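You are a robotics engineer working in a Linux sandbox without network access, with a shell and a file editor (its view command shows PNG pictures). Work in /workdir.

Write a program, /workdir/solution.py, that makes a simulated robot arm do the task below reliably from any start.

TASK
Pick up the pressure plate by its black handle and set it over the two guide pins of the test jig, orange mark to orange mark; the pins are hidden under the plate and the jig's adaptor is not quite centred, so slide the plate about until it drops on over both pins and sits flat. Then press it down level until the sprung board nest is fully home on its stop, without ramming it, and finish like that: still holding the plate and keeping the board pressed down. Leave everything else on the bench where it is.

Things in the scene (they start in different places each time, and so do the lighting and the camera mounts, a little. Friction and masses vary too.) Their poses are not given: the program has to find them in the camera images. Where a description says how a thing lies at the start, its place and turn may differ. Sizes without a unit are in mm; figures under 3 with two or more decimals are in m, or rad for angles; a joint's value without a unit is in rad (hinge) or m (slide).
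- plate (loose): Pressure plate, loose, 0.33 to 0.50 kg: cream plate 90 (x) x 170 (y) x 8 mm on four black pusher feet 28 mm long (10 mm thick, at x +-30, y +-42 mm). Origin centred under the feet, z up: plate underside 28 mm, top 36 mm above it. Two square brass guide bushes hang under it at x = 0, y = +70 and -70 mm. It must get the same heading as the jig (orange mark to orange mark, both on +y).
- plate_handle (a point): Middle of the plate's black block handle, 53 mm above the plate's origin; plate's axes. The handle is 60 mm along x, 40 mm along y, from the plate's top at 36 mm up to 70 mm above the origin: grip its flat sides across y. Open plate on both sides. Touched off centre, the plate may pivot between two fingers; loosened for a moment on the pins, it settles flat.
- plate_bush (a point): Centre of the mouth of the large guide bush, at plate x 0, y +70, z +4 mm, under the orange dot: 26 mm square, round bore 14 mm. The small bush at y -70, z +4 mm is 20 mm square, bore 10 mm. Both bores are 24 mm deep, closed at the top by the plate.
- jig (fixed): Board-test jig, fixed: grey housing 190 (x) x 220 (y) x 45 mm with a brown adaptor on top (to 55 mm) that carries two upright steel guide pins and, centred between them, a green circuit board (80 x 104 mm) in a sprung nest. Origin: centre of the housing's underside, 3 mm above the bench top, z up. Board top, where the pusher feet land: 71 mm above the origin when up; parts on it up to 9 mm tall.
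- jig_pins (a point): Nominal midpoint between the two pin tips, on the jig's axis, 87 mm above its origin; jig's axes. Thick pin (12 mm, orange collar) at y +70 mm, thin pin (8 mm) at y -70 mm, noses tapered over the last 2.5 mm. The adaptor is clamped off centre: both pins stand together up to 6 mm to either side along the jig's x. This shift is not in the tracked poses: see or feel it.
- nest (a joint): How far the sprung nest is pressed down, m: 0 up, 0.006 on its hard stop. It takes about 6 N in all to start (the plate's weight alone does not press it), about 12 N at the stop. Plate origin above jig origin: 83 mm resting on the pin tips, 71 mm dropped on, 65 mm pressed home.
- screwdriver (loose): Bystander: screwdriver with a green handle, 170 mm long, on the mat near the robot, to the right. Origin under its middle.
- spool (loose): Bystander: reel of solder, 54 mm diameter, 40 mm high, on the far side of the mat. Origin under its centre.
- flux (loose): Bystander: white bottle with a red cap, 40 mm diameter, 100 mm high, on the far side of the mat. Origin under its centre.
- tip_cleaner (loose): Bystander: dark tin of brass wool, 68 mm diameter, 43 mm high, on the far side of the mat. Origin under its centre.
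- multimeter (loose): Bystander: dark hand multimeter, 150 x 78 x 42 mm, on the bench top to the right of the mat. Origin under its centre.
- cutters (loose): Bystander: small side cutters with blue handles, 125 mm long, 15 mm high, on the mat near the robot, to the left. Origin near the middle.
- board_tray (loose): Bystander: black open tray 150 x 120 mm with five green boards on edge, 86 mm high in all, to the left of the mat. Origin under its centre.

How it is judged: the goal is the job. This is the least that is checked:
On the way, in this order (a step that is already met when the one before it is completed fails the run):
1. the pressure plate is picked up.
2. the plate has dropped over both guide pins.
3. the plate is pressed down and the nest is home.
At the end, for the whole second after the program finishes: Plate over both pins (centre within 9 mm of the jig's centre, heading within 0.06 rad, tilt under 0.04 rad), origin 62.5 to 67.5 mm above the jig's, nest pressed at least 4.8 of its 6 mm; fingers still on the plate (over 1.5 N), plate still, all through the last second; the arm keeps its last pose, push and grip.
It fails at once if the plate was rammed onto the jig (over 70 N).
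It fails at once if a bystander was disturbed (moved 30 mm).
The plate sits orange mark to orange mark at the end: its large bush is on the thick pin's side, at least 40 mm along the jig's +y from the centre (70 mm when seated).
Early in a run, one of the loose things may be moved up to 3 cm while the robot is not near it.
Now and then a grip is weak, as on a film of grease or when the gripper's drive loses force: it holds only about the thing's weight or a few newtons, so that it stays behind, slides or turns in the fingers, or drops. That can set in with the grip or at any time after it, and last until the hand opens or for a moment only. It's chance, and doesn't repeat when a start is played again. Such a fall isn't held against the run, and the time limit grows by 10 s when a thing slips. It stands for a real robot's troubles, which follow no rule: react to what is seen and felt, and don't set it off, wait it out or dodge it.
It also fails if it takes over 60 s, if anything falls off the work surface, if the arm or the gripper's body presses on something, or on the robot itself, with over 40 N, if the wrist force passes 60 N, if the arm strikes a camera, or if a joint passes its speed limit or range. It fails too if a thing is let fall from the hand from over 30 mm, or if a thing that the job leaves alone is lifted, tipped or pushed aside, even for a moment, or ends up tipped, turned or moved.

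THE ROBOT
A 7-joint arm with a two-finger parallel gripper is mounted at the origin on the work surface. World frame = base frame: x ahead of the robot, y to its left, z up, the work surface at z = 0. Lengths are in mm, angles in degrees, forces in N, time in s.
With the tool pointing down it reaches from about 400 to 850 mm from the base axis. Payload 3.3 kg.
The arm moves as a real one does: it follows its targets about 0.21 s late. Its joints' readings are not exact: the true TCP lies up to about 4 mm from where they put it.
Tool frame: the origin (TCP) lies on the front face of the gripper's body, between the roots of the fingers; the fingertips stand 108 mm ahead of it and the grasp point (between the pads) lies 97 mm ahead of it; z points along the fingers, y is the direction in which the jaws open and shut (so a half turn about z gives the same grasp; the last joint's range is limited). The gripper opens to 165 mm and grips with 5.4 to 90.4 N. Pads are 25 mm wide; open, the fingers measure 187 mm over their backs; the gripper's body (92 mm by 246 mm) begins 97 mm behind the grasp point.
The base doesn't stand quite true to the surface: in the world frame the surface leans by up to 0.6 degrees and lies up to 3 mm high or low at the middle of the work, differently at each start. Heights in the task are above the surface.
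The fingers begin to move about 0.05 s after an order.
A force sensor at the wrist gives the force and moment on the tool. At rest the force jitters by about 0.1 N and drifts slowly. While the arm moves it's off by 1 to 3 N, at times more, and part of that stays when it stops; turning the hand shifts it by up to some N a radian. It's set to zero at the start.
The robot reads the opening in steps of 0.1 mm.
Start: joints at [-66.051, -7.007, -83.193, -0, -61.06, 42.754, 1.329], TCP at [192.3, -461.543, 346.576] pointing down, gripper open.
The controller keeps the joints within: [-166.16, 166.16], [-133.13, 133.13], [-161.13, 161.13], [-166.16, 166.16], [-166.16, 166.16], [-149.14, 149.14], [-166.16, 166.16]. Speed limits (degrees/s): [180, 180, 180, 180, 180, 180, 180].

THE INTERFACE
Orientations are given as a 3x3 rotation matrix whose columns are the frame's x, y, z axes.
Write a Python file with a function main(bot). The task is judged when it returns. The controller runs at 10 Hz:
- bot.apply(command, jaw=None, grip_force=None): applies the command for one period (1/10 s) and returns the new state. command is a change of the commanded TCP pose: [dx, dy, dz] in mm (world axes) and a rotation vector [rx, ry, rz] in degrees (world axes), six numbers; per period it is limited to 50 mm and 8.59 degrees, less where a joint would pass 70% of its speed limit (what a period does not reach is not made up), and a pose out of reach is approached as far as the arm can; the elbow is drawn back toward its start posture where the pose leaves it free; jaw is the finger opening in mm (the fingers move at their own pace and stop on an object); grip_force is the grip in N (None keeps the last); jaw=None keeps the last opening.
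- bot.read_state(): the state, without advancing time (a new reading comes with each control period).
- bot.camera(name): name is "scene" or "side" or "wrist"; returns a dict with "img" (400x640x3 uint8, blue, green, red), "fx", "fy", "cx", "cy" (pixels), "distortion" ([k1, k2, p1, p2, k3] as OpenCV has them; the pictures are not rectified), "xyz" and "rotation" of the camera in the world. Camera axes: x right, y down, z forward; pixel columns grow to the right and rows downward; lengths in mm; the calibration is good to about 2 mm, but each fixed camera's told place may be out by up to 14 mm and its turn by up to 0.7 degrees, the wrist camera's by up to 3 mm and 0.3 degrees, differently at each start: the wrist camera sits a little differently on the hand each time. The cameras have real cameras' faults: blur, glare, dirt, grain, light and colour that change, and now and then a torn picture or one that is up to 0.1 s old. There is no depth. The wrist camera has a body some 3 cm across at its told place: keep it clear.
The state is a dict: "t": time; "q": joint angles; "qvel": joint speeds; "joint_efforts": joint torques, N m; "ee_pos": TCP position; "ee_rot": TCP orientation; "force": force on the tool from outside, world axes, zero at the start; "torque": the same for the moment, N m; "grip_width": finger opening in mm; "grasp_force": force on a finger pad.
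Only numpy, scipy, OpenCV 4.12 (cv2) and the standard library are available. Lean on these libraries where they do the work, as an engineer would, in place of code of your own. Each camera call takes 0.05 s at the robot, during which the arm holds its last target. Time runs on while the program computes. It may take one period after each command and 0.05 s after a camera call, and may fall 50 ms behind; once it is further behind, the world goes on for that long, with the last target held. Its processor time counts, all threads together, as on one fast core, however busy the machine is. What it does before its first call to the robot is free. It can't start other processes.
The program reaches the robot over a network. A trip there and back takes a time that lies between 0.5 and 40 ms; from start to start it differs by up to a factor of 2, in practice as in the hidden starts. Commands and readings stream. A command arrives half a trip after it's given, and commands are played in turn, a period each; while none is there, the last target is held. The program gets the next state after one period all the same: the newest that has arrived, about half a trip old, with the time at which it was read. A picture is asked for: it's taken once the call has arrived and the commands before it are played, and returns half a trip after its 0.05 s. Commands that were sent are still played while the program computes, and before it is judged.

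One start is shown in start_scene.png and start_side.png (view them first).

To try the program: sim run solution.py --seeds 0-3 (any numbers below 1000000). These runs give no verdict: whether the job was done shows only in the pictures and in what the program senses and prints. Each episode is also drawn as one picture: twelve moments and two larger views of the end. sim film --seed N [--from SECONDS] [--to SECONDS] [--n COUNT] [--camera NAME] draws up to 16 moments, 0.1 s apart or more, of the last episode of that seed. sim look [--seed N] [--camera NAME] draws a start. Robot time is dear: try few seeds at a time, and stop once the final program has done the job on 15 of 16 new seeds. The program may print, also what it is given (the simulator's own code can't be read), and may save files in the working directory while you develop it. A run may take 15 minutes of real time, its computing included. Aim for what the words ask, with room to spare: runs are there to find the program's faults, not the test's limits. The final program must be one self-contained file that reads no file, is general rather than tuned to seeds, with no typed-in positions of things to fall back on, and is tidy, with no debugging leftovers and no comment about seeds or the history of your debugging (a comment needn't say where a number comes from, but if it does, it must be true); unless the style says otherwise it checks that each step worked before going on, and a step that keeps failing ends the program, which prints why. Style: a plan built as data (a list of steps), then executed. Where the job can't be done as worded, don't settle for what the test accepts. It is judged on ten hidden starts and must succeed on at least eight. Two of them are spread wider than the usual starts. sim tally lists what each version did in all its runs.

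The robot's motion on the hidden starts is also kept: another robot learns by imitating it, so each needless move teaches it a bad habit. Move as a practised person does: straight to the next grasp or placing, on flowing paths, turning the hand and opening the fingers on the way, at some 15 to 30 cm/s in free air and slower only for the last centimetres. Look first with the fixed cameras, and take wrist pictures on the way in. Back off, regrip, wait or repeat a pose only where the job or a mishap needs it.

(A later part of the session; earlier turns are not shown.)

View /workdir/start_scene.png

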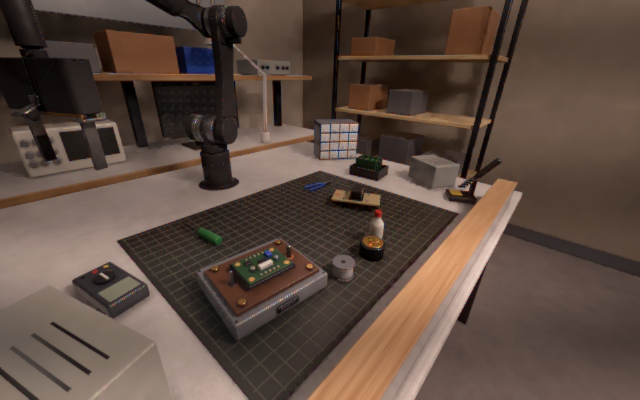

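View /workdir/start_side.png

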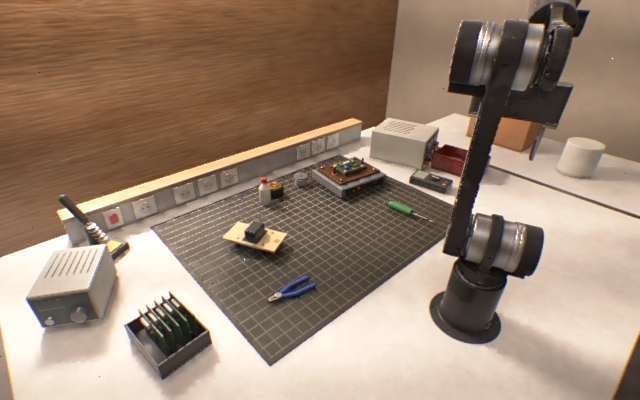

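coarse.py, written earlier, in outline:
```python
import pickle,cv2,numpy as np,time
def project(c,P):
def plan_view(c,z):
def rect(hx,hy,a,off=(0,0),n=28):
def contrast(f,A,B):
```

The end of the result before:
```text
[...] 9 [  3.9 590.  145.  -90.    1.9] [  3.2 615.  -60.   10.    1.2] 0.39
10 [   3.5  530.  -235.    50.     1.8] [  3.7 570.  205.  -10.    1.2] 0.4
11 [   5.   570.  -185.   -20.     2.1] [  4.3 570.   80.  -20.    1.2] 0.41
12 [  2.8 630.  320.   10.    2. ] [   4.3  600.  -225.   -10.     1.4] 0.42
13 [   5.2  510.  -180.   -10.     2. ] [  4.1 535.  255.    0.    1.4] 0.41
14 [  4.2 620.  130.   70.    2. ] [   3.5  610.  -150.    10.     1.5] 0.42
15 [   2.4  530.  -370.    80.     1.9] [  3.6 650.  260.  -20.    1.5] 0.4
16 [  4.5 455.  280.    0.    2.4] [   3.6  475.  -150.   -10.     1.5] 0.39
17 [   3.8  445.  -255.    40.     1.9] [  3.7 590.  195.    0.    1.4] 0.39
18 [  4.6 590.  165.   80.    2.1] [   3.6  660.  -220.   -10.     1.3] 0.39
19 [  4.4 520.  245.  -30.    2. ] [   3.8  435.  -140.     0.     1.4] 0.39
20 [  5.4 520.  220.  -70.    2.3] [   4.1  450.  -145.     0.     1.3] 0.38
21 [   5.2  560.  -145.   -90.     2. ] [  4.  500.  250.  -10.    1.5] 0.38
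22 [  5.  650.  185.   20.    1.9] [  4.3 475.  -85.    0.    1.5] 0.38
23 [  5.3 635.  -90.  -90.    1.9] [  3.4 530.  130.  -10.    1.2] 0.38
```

```bash
cd /workdir; sed '/^if __name__/,$d' coarse.py > probe1.py; cat >> probe1.py <<'E'
from scipy.spatial.transform import Rotation as Rot
def down(h): return np.array([[np.cos(h),np.sin(h),0],[np.sin(h),-np.cos(h),0],[0,0,-1]])
def main(bot):
    s=bot.read_state();cams=[bot.camera(n) for n in("scene","side")]
    p,_=find(cams,'p');j,_=find(cams,'j')
    st={'p':s['ee_pos'].copy(),'R':s['ee_rot'].copy()};log=[];pics=[]
    def go(P,h,jaw=None,snap=0):
        p0,R0=st['p'].copy(),st['R'].copy();rv=Rot.from_matrix(down(h)@R0.T).as_rotvec(degrees=True)
        n=int(max(np.linalg.norm(P-p0)/18,np.linalg.norm(rv)/5,6));u0=0
        for i in range(1,n+1):
            u=i/n;u=u*u*(3-2*u)
            s=bot.apply(np.r_[(P-p0)*(u-u0),rv*(u-u0)],jaw);u0=u;log.append((p0+(P-p0)*u,s))
            if snap and i%snap==0: pics.append((bot.camera('wrist'),s,'mov'))
        st['p']=np.array(P,float);st['R']=down(h)
        for i in range(5): s=bot.apply(np.zeros(6));log.append((st['p'],s))
        pics.append((bot.camera('wrist'),s,'still'))
        print(np.round(s['ee_pos']-P,2),np.round(Rot.from_matrix(s['ee_rot']@down(h).T).as_rotvec(degrees=True),2),np.round(s['q']),np.round(s['force'],1))
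    go(np.array([j[1]-40,j[2],330.]),j[3]+np.pi,70)
    go(np.array([j[1]-40,j[2],260.]),j[3]+np.pi,70)
    go(np.array([p[1],p[2],290.]),p[3]+np.pi,70)
    go(np.array([p[1],p[2],200.]),p[3]+np.pi,70,2)
    pickle.dump(dict(pics=pics,log=log,p=p,j=j,cams=cams),open('data/w_%d.pkl'%int(cams[0]['xyz'][0]*1000),'wb'))
E
sim run probe1.py --seeds 0-2; cat > v2.py <<'E'
import pickle,glob,cv2,numpy as np
rows=[]
for f in sorted(glob.glob('data/w_*')):
    d=pickle.load(open(f,'rb'));P=[p[0]['img'] for p in d['pics'] if p[2]=='still'];rows.append(np.vstack(P))
cv2.imwrite('pics/w.png',np.hstack(rows))
E
python3 v2.py
```

View /workdir/pics/w.png

```text
seed 0: ran (11.23 s, 0.33 s of it while the program computed)
  peaks (forces smoothed over 0.04 s; joint_speed as a share of its limit): {'wrist_N': 1.46, 'joint_speed': 0.24}
  printed:
    [-0.66 -1.06  1.29] [-0.09 -0.24 -0.11] [ 28.  -0. -79.  -0. -58.  43.  48.] [-0.9 -0.5 -0.3]
    [-0.5  -0.8   1.84] [-0.08 -0.26 -0.1 ] [ 28.   0. -86.  -0. -56.  38.  48.] [-0.6 -0.  -0. ]
    [-0.71 -0.25  1.07] [-0.24 -0.09 -0.04] [ -2.  -3. -86.  -0. -58.  39.  68.] [-0.3 -0.   0.1]
    [-0.61 -0.89  1.67] [-0.24 -0.09 -0.1 ] [ -2.  -1. -94.  -0. -55.  32.  68.] [ 0.  -0.1  0.3]
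seed 1: ran (10.76 s, 0.34 s of it while the program computed)
  peaks (forces smoothed over 0.04 s; joint_speed as a share of its limit): {'wrist_N': 1.4, 'joint_speed': 0.2}
  printed:
    [-1.32 -0.47  2.66] [ 0.19 -0.04 -0.03] [-28.  10. -69.   0. -54.  48. -48.] [-1.   1.3 -0.4]
    [ 0.35 -0.45  3.23] [ 0.08 -0.28  0.04] [-28.  10. -76.   0. -52.  42. -48.] [ 0.3  0.7 -0.1]
    [ 0.2  -1.02  2.53] [-0.01 -0.25 -0.  ] [ 23.  18. -65.  -0. -50.  47.  23.] [0.5 0.4 0.2]
    [ 0.34 -0.46  3.09] [ 0.01 -0.3   0.03] [ 23.  19. -72.  -0. -48.  40.  23.] [0.1 0.4 0.2]
seed 2: ran (12.34 s, 0.33 s of it while the program computed)
  peaks (forces smoothed over 0.04 s; joint_speed as a share of its limit): {'wrist_N': 1.54, 'joint_speed': 0.41}
  printed:
    [-0.57 -1.25  1.3 ] [-0.1  -0.28 -0.17] [ 31.   1. -78.  -0. -57.  44.  51.] [-0.2 -0.  -0. ]
    [-0.38 -0.97  1.86] [-0.09 -0.32 -0.16] [ 31.   1. -85.  -0. -56.  38.  51.] [ 0.  -0.1 -0. ]
    [-0.62 -0.38  1.02] [ 0.23 -0.18 -0.13] [-15.  -0. -83.   0. -57.  40. -65.] [-0.2 -0.2 -0.1]
    [-0.45 -1.08  1.68] [ 0.23 -0.21 -0.17] [-15.   2. -91.   0. -54.  33. -65.] [ 0.  -0.1  0.1]
seed 0 drawn, picture: /workdir/pics/film_29_0.png
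seed 1 drawn, picture: /workdir/pics/film_29_1.png
seed 2 drawn, picture: /workdir/pics/film_29_2.png
3 run
```

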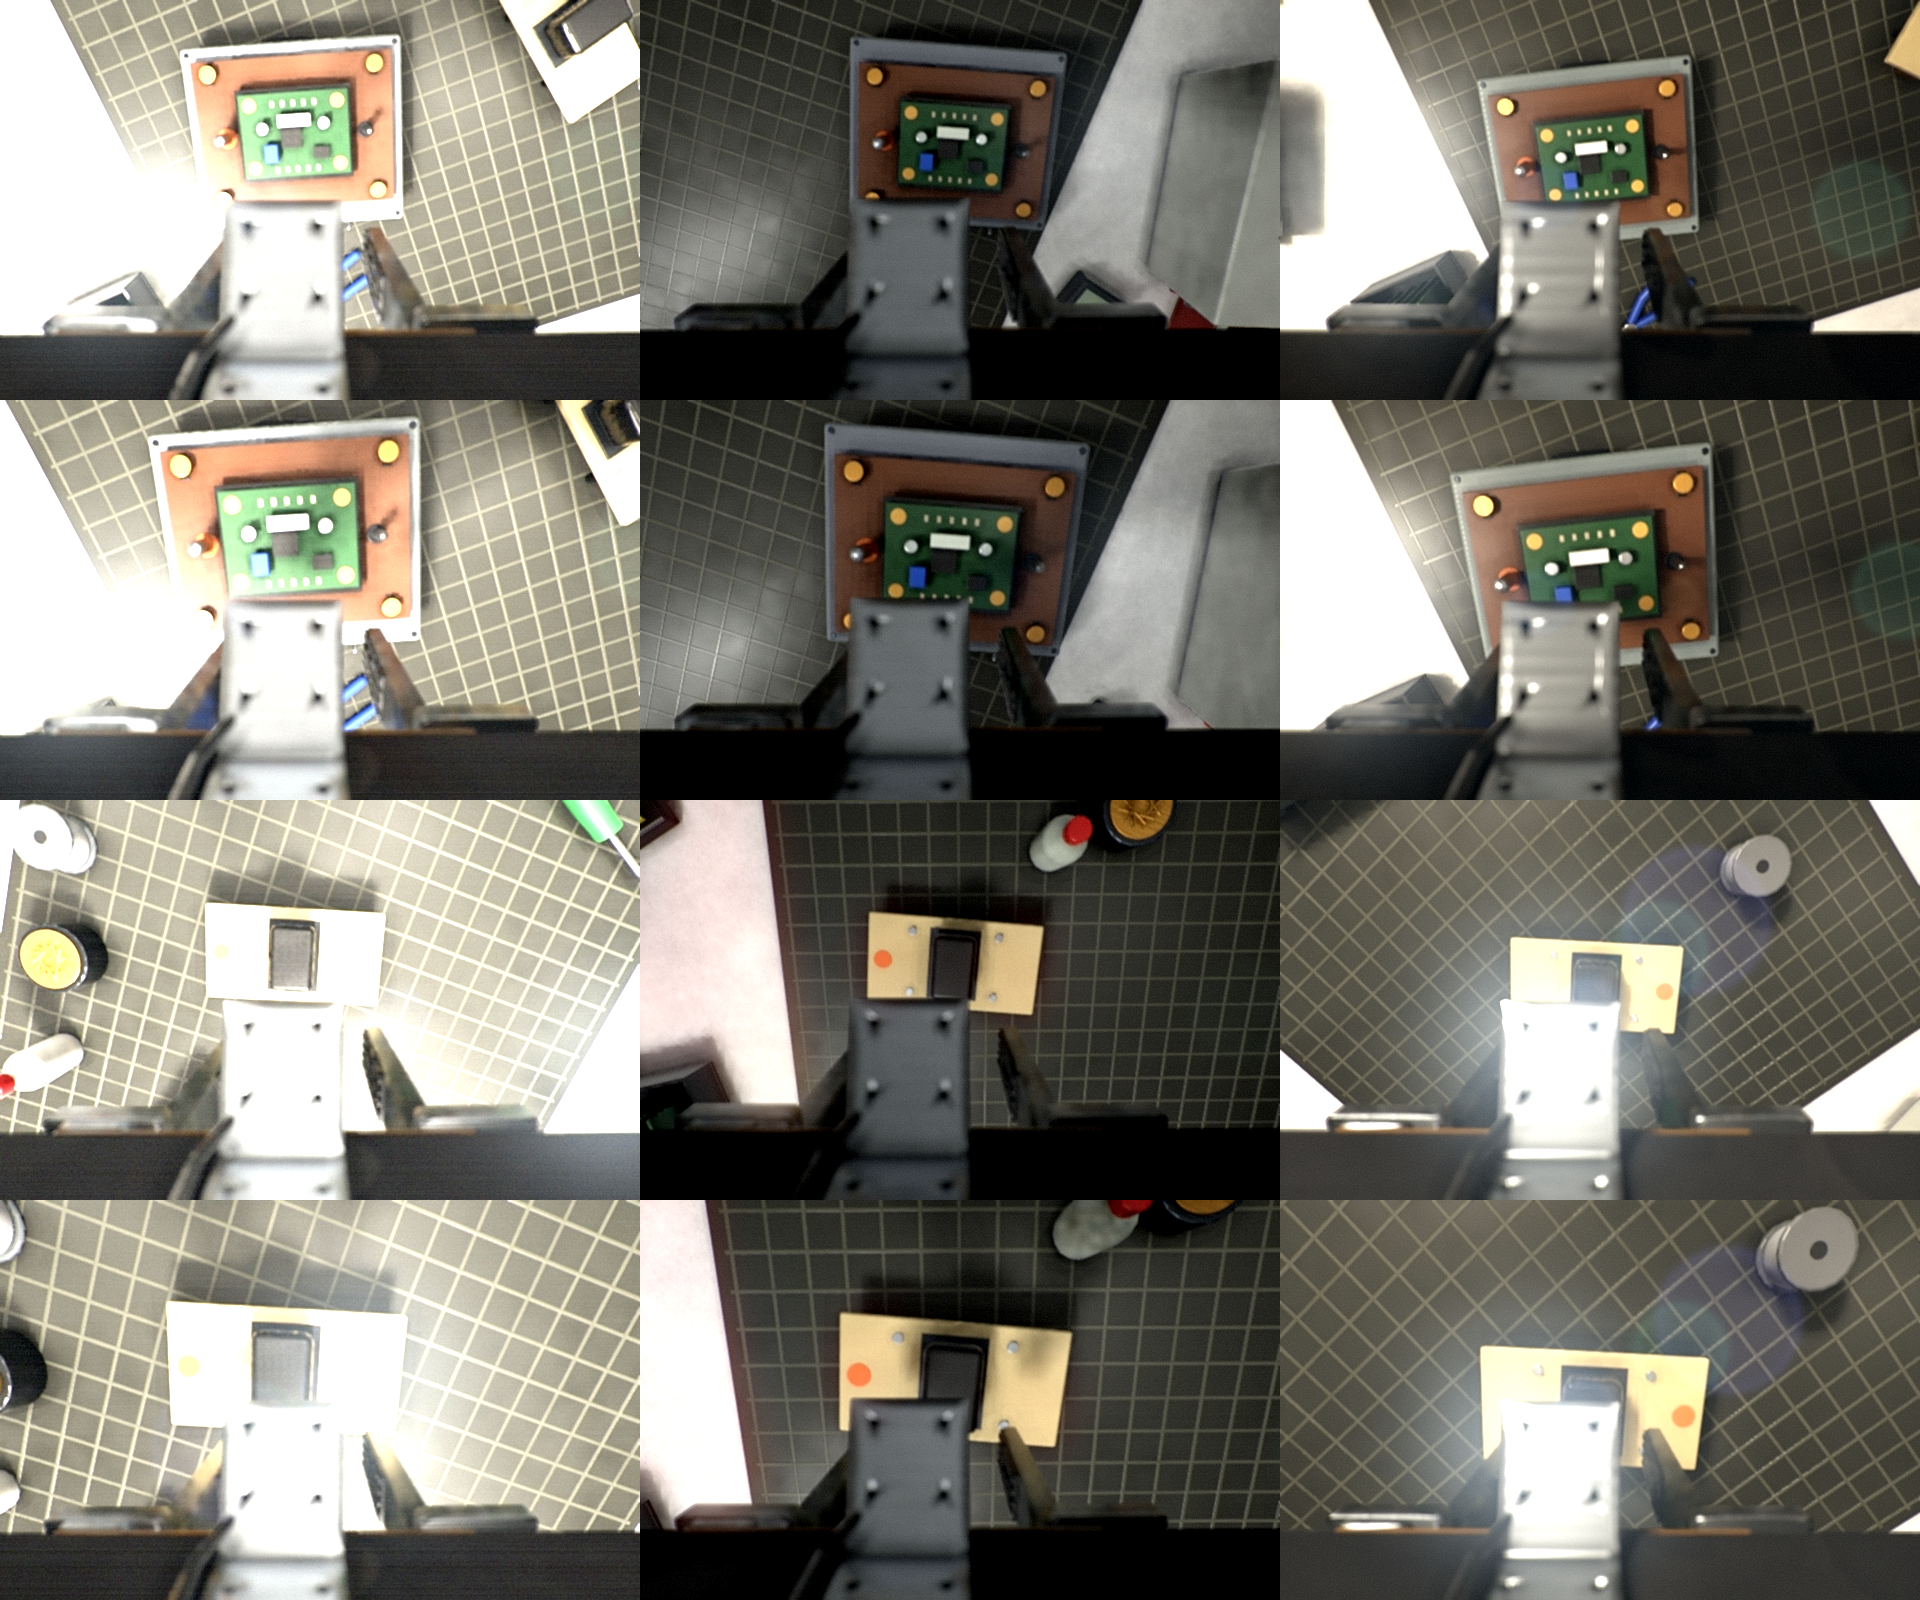

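```bash
cd /workdir; cat > v3.py <<'E'
import pickle,glob,cv2,numpy as np
rows=[]
for f in sorted(glob.glob('data/w_*')):
    d=pickle.load(open(f,'rb'));P=[p[0]['img'] for p in d['pics'] if p[2]=='still'];print(f)
    rows.append(np.hstack([cv2.resize(P[1][0:260,130:460],None,fx=2.6,fy=2.6,interpolation=cv2.INTER_CUBIC),cv2.resize(P[3][60:320,130:460],None,fx=2.6,fy=2.6,interpolation=cv2.INTER_CUBIC)]))
cv2.imwrite('pics/w.png',np.vstack(rows))
d=pickle.load(open(f,'rb'))
np.set_printoptions(precision=2,suppress=True,linewidth=150)
for c,s in d['log'][-45:]: print(round(s['t'],3),c,s['ee_pos'],s['force'],s['grip_width'])
for c,s,k in d['pics']: print(k,round(s['t'],3),s['ee_pos'],c['xyz'], s['ee_rot'].T@(c['xyz']-s['ee_pos']),c.keys())
E
python3 v3.py
```

View /workdir/pics/w.png

```text
data/w_1056887.pkl
data/w_1066468.pkl
data/w_1072777.pkl
6.15 [485. 280. 260.] [484.38 278.89 272.01] [-0.14  0.86 -1.03] 70.035
6.25 [485. 280. 260.] [484.35 278.86 265.73] [-0.02 -0.64 -0.4 ] 70.035
6.35 [485. 280. 260.] [484.52 278.97 263.23] [ 0.09  0.5  -0.2 ] 70.035
6.45 [485. 280. 260.] [484.61 279.02 262.28] [ 0.14 -0.04  0.2 ] 70.035
6.55 [485. 280. 260.] [484.62 279.03 261.86] [ 0.03 -0.1  -0.05] 70.035
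6.733 [485.23 277.82 260.15] [484.56 278.99 261.53] [ 0.07 -0.01 -0.01] 70.035
6.833 [485.89 271.54 260.59] [484.47 278.79 261.11] [0.07 0.49 0.46] 70.035
6.933 [486.93 261.52 261.29] [485.3  276.51 260.19] [0.47 1.08 0.35] 70.035
7.033 [488.33 248.15 262.22] [485.98 270.38 260.55] [-0.15  1.28  0.02] 70.035
7.133 [490.05 231.79 263.36] [487.09 260.93 261.37] [1.53 0.85 0.25] 70.035
7.233 [492.03 212.81 264.69] [488.58 248.28 262.34] [-0.23  0.79  0.63] 70.035
7.333 [494.25 191.6  266.17] [490.41 232.66 263.5 ] [-0.79  1.09 -0.6 ] 70.035
7.433 [496.67 168.52 267.78] [492.48 214.45 264.83] [-0.21 -0.56  0.66] 70.035
7.533 [499.24 143.95 269.49] [494.81 193.92 266.32] [0.39 0.33 0.33] 70.035
7.633 [501.93 118.25 271.28] [497.33 171.45 267.92] [0.69 0.03 0.16] 70.035
7.733 [504.69  91.81 273.13] [500.   147.42 269.64] [-0.8   0.17 -1.19] 70.035
7.833 [507.5  65.  275. ] [502.76 122.21 271.42] [-1.29 -2.52 -0.42] 70.035
7.933 [510.31  38.19 276.87] [505.55  96.17 273.25] [-1.29 -0.25 -0.34] 70.035
8.033 [513.07  11.75 278.72] [508.24  69.67 274.96] [-0.68  0.85  0.91] 70.035
8.133 [515.76 -13.95 280.51] [510.41  43.07 275.31] [0.23 0.37 0.05] 70.035
8.233 [518.33 -38.52 282.22] [512.1   16.8  277.43] [-0.08  0.08  0.51] 70.035
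8.333 [520.75 -61.6  283.83] [513.78  -8.72 279.49] [0.08 0.38 0.93] 70.035
8.433 [522.97 -82.81 285.31] [515.75 -33.24 281.23] [ 0.75 -1.   -0.82] 70.035
8.533 [ 524.95 -101.79  286.64] [518.1  -56.74 282.89] [2.04 0.65 0.24] 70.035
8.633 [ 526.67 -118.15  287.78] [520.35 -79.2  284.39] [ 0.95 -0.59 -1.02] 70.035
8.733 [ 528.07 -131.52  288.71] [522.71 -98.54 285.72] [ 2.02 -0.96 -1.91] 70.035
8.833 [ 529.11 -141.54  289.41] [ 524.42 -115.29  286.89] [-0.98 -1.23  0.27] 70.035
8.933 [ 529.77 -147.82  289.85] [ 525.64 -129.07  287.82] [-0.68  0.13 -0.44] 70.035
9.033 [ 530. -150.  290.] [ 526.56 -139.59  288.52] [-0.43 -0.36 -0.29] 70.035
9.133 [ 530. -150.  290.] [ 527.13 -146.47  289.01] [-0.1  -1.4  -0.88] 70.035
9.233 [ 530. -150.  290.] [ 527.83 -149.58  289.74] [ 0.19  0.24 -0.45] 70.035
9.333 [ 530. -150.  290.] [ 528.53 -150.6   290.42] [0.1  0.03 0.02] 70.035
9.433 [ 530. -150.  290.] [ 529.   -150.77  290.82] [0.11 0.41 0.27] 70.035
9.533 [ 530. -150.  290.] [ 529.38 -150.38  291.02] [-0.18 -0.22 -0.08] 70.035
9.717 [ 530.   -150.    283.33] [ 529.92 -149.21  291.11] [ 0.08 -0.02  0.29] 70.035
9.817 [ 530.   -150.    266.67] [ 529.83 -149.73  290.58] [-0.36 -0.29  1.14] 70.035
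10.0 [ 530. -150.  245.] [ 530.18 -150.64  275.8 ] [-0.85  0.35  1.52] 70.035
10.1 [ 530.   -150.    223.33] [ 529.96 -150.84  264.37] [ 0.53 -0.67  0.97] 70.035
10.283 [ 530.   -150.    206.67] [ 529.4  -150.87  235.56] [ 0.02 -0.42 -0.59] 70.035
10.383 [ 530. -150.  200.] [ 529.45 -150.9   223.73] [-0.6   0.27  0.19] 70.035
10.558 [ 530. -150.  200.] [ 529.39 -150.89  207.27] [-0.01  0.02 -1.  ] 70.035
10.658 [ 530. -150.  200.] [ 529.17 -150.83  203.76] [ 0.23  0.47 -0.7 ] 70.035
10.758 [ 530. -150.  200.] [ 529.45 -151.    202.47] [ 0.16  0.33 -0.18] 70.035
10.858 [ 530. -150.  200.] [ 529.55 -151.06  201.95] [-0.18 -0.05  0.24] 70.035
10.958 [ 530. -150.  200.] [ 529.55 -151.08  201.68] [ 0.03 -0.14  0.07] 70.035
still 5.367 [484.43 278.75 331.3 ] [557.41 240.76 432.82] [ -82.14  -10.48 -101.09] dict_keys(['img', 'fx', 'fy', 'cx', 'cy', 'distortion', 'xyz', 'rotation'])
still 6.55 [484.62 279.03 261.86] [557.54 241.01 363.35] [ -82.13  -10.52 -101.02] dict_keys(['img', 'fx', 'fy', 'cx', 'cy', 'distortion', 'xyz', 'rotation'])
still 9.533 [ 529.38 -150.38  291.02] [590.1  -94.54 392.56] [ -82.34  -10.42 -101.12] dict_keys(['img', 'fx', 'fy', 'cx', 'cy', 'distortion', 'xyz', 'rotation'])
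mov 9.817 [ 529.83 -149.73  290.58] [590.4  -94.21 391.13] [ -82.02  -10.61 -100.11] dict_keys(['img', 'fx', 'fy', 'cx', 'cy', 'distortion', 'xyz', 'rotation'])
mov 10.1 [ 529.96 -150.84  264.37] [590.53 -95.3  362.09] [-82.07 -10.52 -97.25] dict_keys(['img', 'fx', 'fy', 'cx', 'cy', 'distortion', 'xyz', 'rotation'])
mov 10.383 [ 529.45 -150.9   223.73] [590.31 -95.42 322.24] [-82.14 -10.57 -98.12] dict_keys(['img', 'fx', 'fy', 'cx', 'cy', 'distortion', 'xyz', 'rotation'])
still 10.958 [ 529.55 -151.08  201.68] [590.18 -95.5  303.17] [ -82.13  -10.51 -101.04] dict_keys(['img', 'fx', 'fy', 'cx', 'cy', 'distortion', 'xyz', 'rotation'])
```

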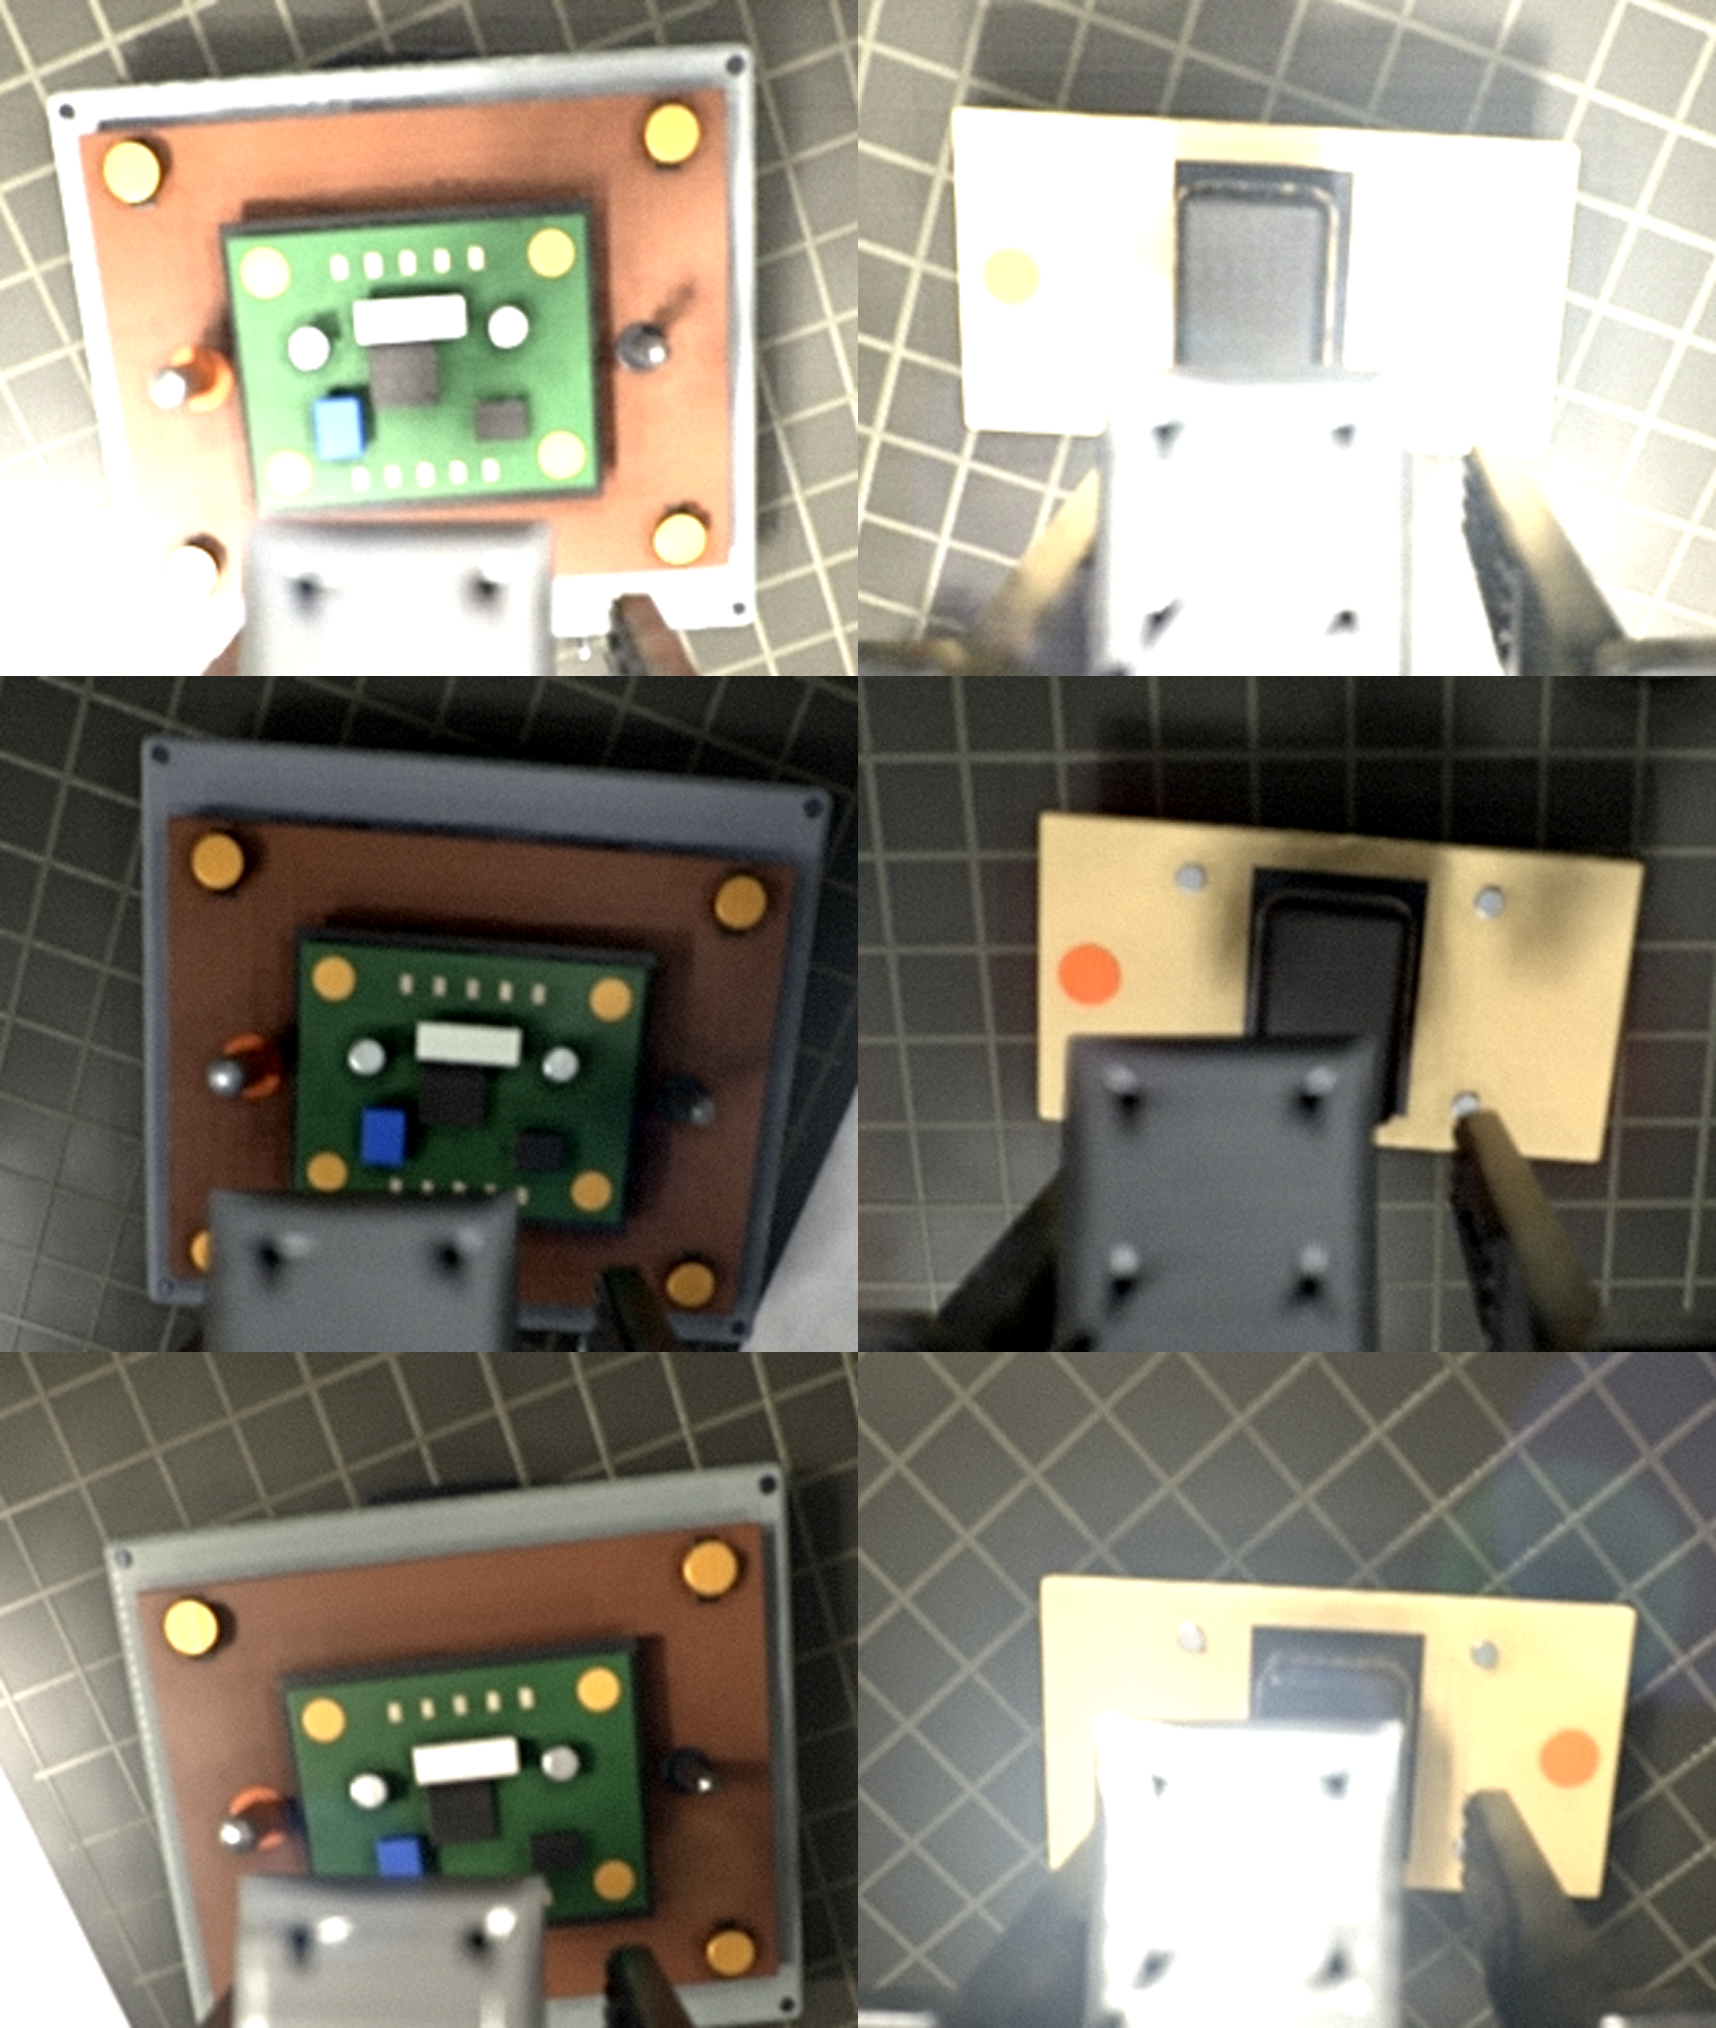

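```bash
cd /workdir; cat > geo.py <<'E'
import pickle,glob,cv2,numpy as np
from coarse import project
from scipy.optimize import least_squares
from scipy.ndimage import map_coordinates
np.set_printoptions(precision=2,suppress=True,linewidth=150)
def back(c,uv,z):
    K=np.array([[c['fx'],0,c['cx']],[0,c['fy'],c['cy']],[0,0,1]])
    r=c['rotation']@np.r_[cv2.undistortPoints(np.array([[uv]],float),K,c['distortion'])[0,0],1]
    return c['xyz']+r*(z-c['xyz'][2])/r[2]
def circ(c,uv):
    I=c['img'][...,2].astype('f4')*.3+c['img'][...,1]*.7;uv=np.array(uv,float)
    a=np.linspace(0,2*np.pi,32,endpoint=False);n=np.c_[np.cos(a),np.sin(a)];r=np.arange(3,14,.1)
    for _ in range(4):
        p=uv+n[:,None]*r[None,:,None];v=map_coordinates(I,[p[...,1],p[...,0]],order=3)
        rr=r[np.gradient(v,axis=1).argmin(1)]
        x=least_squares(lambda x:x[0]+n@x[1:3]+x[3]*np.cos(2*a)+x[4]*np.sin(2*a)-rr,[8,0,0,0,0],loss='cauchy',f_scale=.3).x;uv+=x[1:3]
    return uv,x[0]
z=lambda x,y,k:(130+x/2.6,(y-676*k)/2.6)
pts=[[(265,272),(551,252),(562,454),(287,473),(131,171),(671,133),(680,537)],[(334,977),(610,999),(592,1191),(326,1171),(217,860),(741,901),(690,1283)],[(323,1720),(598,1689),(614,1879),None,(191,1627),(710,1567),(730,1951)]]
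sg=[(1,1),(1,-1),(-1,-1),(-1,1),(1,1),(1,-1),(-1,-1)]
obs=[];D=[]
for k,f in enumerate(sorted(glob.glob('data/w_*'))):
    d=pickle.load(open(f,'rb'));C=[p[0] for p in d['pics'] if p[2]=='still'];D.append((d,C))
    for i,p in enumerate(pts[k]):
        if p is None: continue
        uv,r=circ(C[1],z(*p,k));W=back(C[1],uv,74 if i<4 else 66);obs.append((2*k+1,C[1],i,uv));print(k,i,r*np.dot(W-C[1]['xyz'],C[1]['rotation'][:,2])/360)
        uv,r=circ(C[0],project(C[0],W));obs.append((2*k,C[0],i,uv))
from scipy.spatial.transform import Rotation as Rot
def res(x):
    o=[]
    for m,c,i,uv in obs:
        p=x[3+6*(m//2):9+6*(m//2)];L=np.array([30,42,71.]) if i<4 else x[:3];L=L*[*sg[i],1]
        o+=list(project(c,Rot.from_rotvec(p[3:]).apply(L)+p[:3])-uv)
    return np.array(o)
x0=[62,77,63]
for d,C in D: x0+=[d['j'][1],d['j'][2],3,0,0,d['j'][3]]
r=least_squares(res,x0,loss='soft_l1',f_scale=.3);print(r.x[:3],r.x[3:].reshape(3,6)*[1,1,1,57.3,57.3,57.3],np.std(r.fun),r.fun,[d['j'] for d,C in D])
ims=[]
for k,(d,C) in enumerate(D):
    p=r.x[3+6*k:9+6*k];row=[]
    for zz in(55,71):
        X,Y=np.meshgrid(np.arange(100,-100,-1/3),np.arange(120,-120,-1/3),indexing='ij')
        P=np.stack([X,Y,X*0+zz],-1)@Rot.from_rotvec(p[3:]).as_matrix().T+p[:3]
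        im=cv2.remap(C[1]['img'],project(C[1],P).astype('f4'),None,cv2.INTER_CUBIC)
        for y in(70,-70):
            for h,rad in((55,9),(87,4)):
                q=back(C[1],project(C[1],Rot.from_rotvec(p[3:]).apply([0,y,h])+p[:3]),p[2]+zz);q=Rot.from_rotvec(p[3:]).inv().apply(q-p[:3])
                cv2.circle(im,(int((120-q[1])*3),int((100-q[0])*3)),rad*3,(255,255,0),1)
        row.append(im)
    ims.append(np.hstack(row))
cv2.imwrite('pics/w.png',np.vstack(ims))
cv2.imwrite('pics/w2.png',np.vstack([cv2.resize(C[3]['img'][95:195,160:310] if k==0 else C[3]['img'][100:200,190:340] if k==1 else C[3]['img'][135:235,290:440],None,fx=6,fy=6,interpolation=cv2.INTER_NEAREST) for k,(d,C) in enumerate(D)]))
E
python3 geo.py
```

View /workdir/pics/w.png

View /workdir/pics/w2.png

```text
0 0 7.774428429268754
0 1 6.964608547240157
0 2 8.898280730893681
0 3 9.156369447645144
0 4 8.690353896241229
0 5 8.183423616388907
0 6 8.38848950859897
1 0 6.315599216751839
1 1 6.17871036249094
1 2 6.224595397109791
1 3 5.978054790985662
1 4 7.847322645744561
1 5 7.629629359484213
1 6 7.486919015084376
2 0 6.2769662257621555
2 1 6.184837520759018
2 2 6.257983730854703
2 4 8.06047055165745
2 5 7.940028894315251
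2 6 7.53188557413623
[61.8  79.78 60.61] [[ 552.78  238.35   12.04    0.89    0.69  -16.34]
 [ 586.36 -286.74    5.14   -0.14    0.19   15.77]
 [ 513.65  265.94    6.12    0.56    0.04  -13.91]] 0.5171019873085012 [-1.06  0.21  1.33  1.24 -0.08  0.23  0.44 -0.22 -2.   -0.86 -1.24 -1.19  0.52 -1.22  1.04 -1.42 -0.78  0.1  -0.17 -0.31 -0.15  0.42  0.22 -0.04
  0.25  0.94  0.43  0.33 -0.55 -0.03  0.04 -0.17 -0.03 -0.03  0.35 -0.   -0.15  0.24  0.03 -0.03 -0.03  0.46 -0.01 -0.13  0.03  0.17  0.34 -0.11
 -0.11  0.04  0.13 -0.05 -0.07 -0.1   0.1  -0.15 -0.25  0.18 -0.31 -0.32  0.29  0.17 -0.05 -0.31  0.28  0.3   0.08 -0.02  0.21  0.15  0.09 -0.16
  0.    0.09 -0.14 -0.21 -0.04 -0.05 -0.31 -0.08] [(np.float32(3.8851943), np.float64(535.0), np.float64(245.0), np.float64(-0.3490658503988659)), (np.float32(2.734856), np.float64(585.0), np.float64(-300.0), np.float64(0.3490658503988659)), (np.float32(3.9090965), np.float64(525.0), np.float64(280.0), np.float64(-0.3490658503988659))]
```

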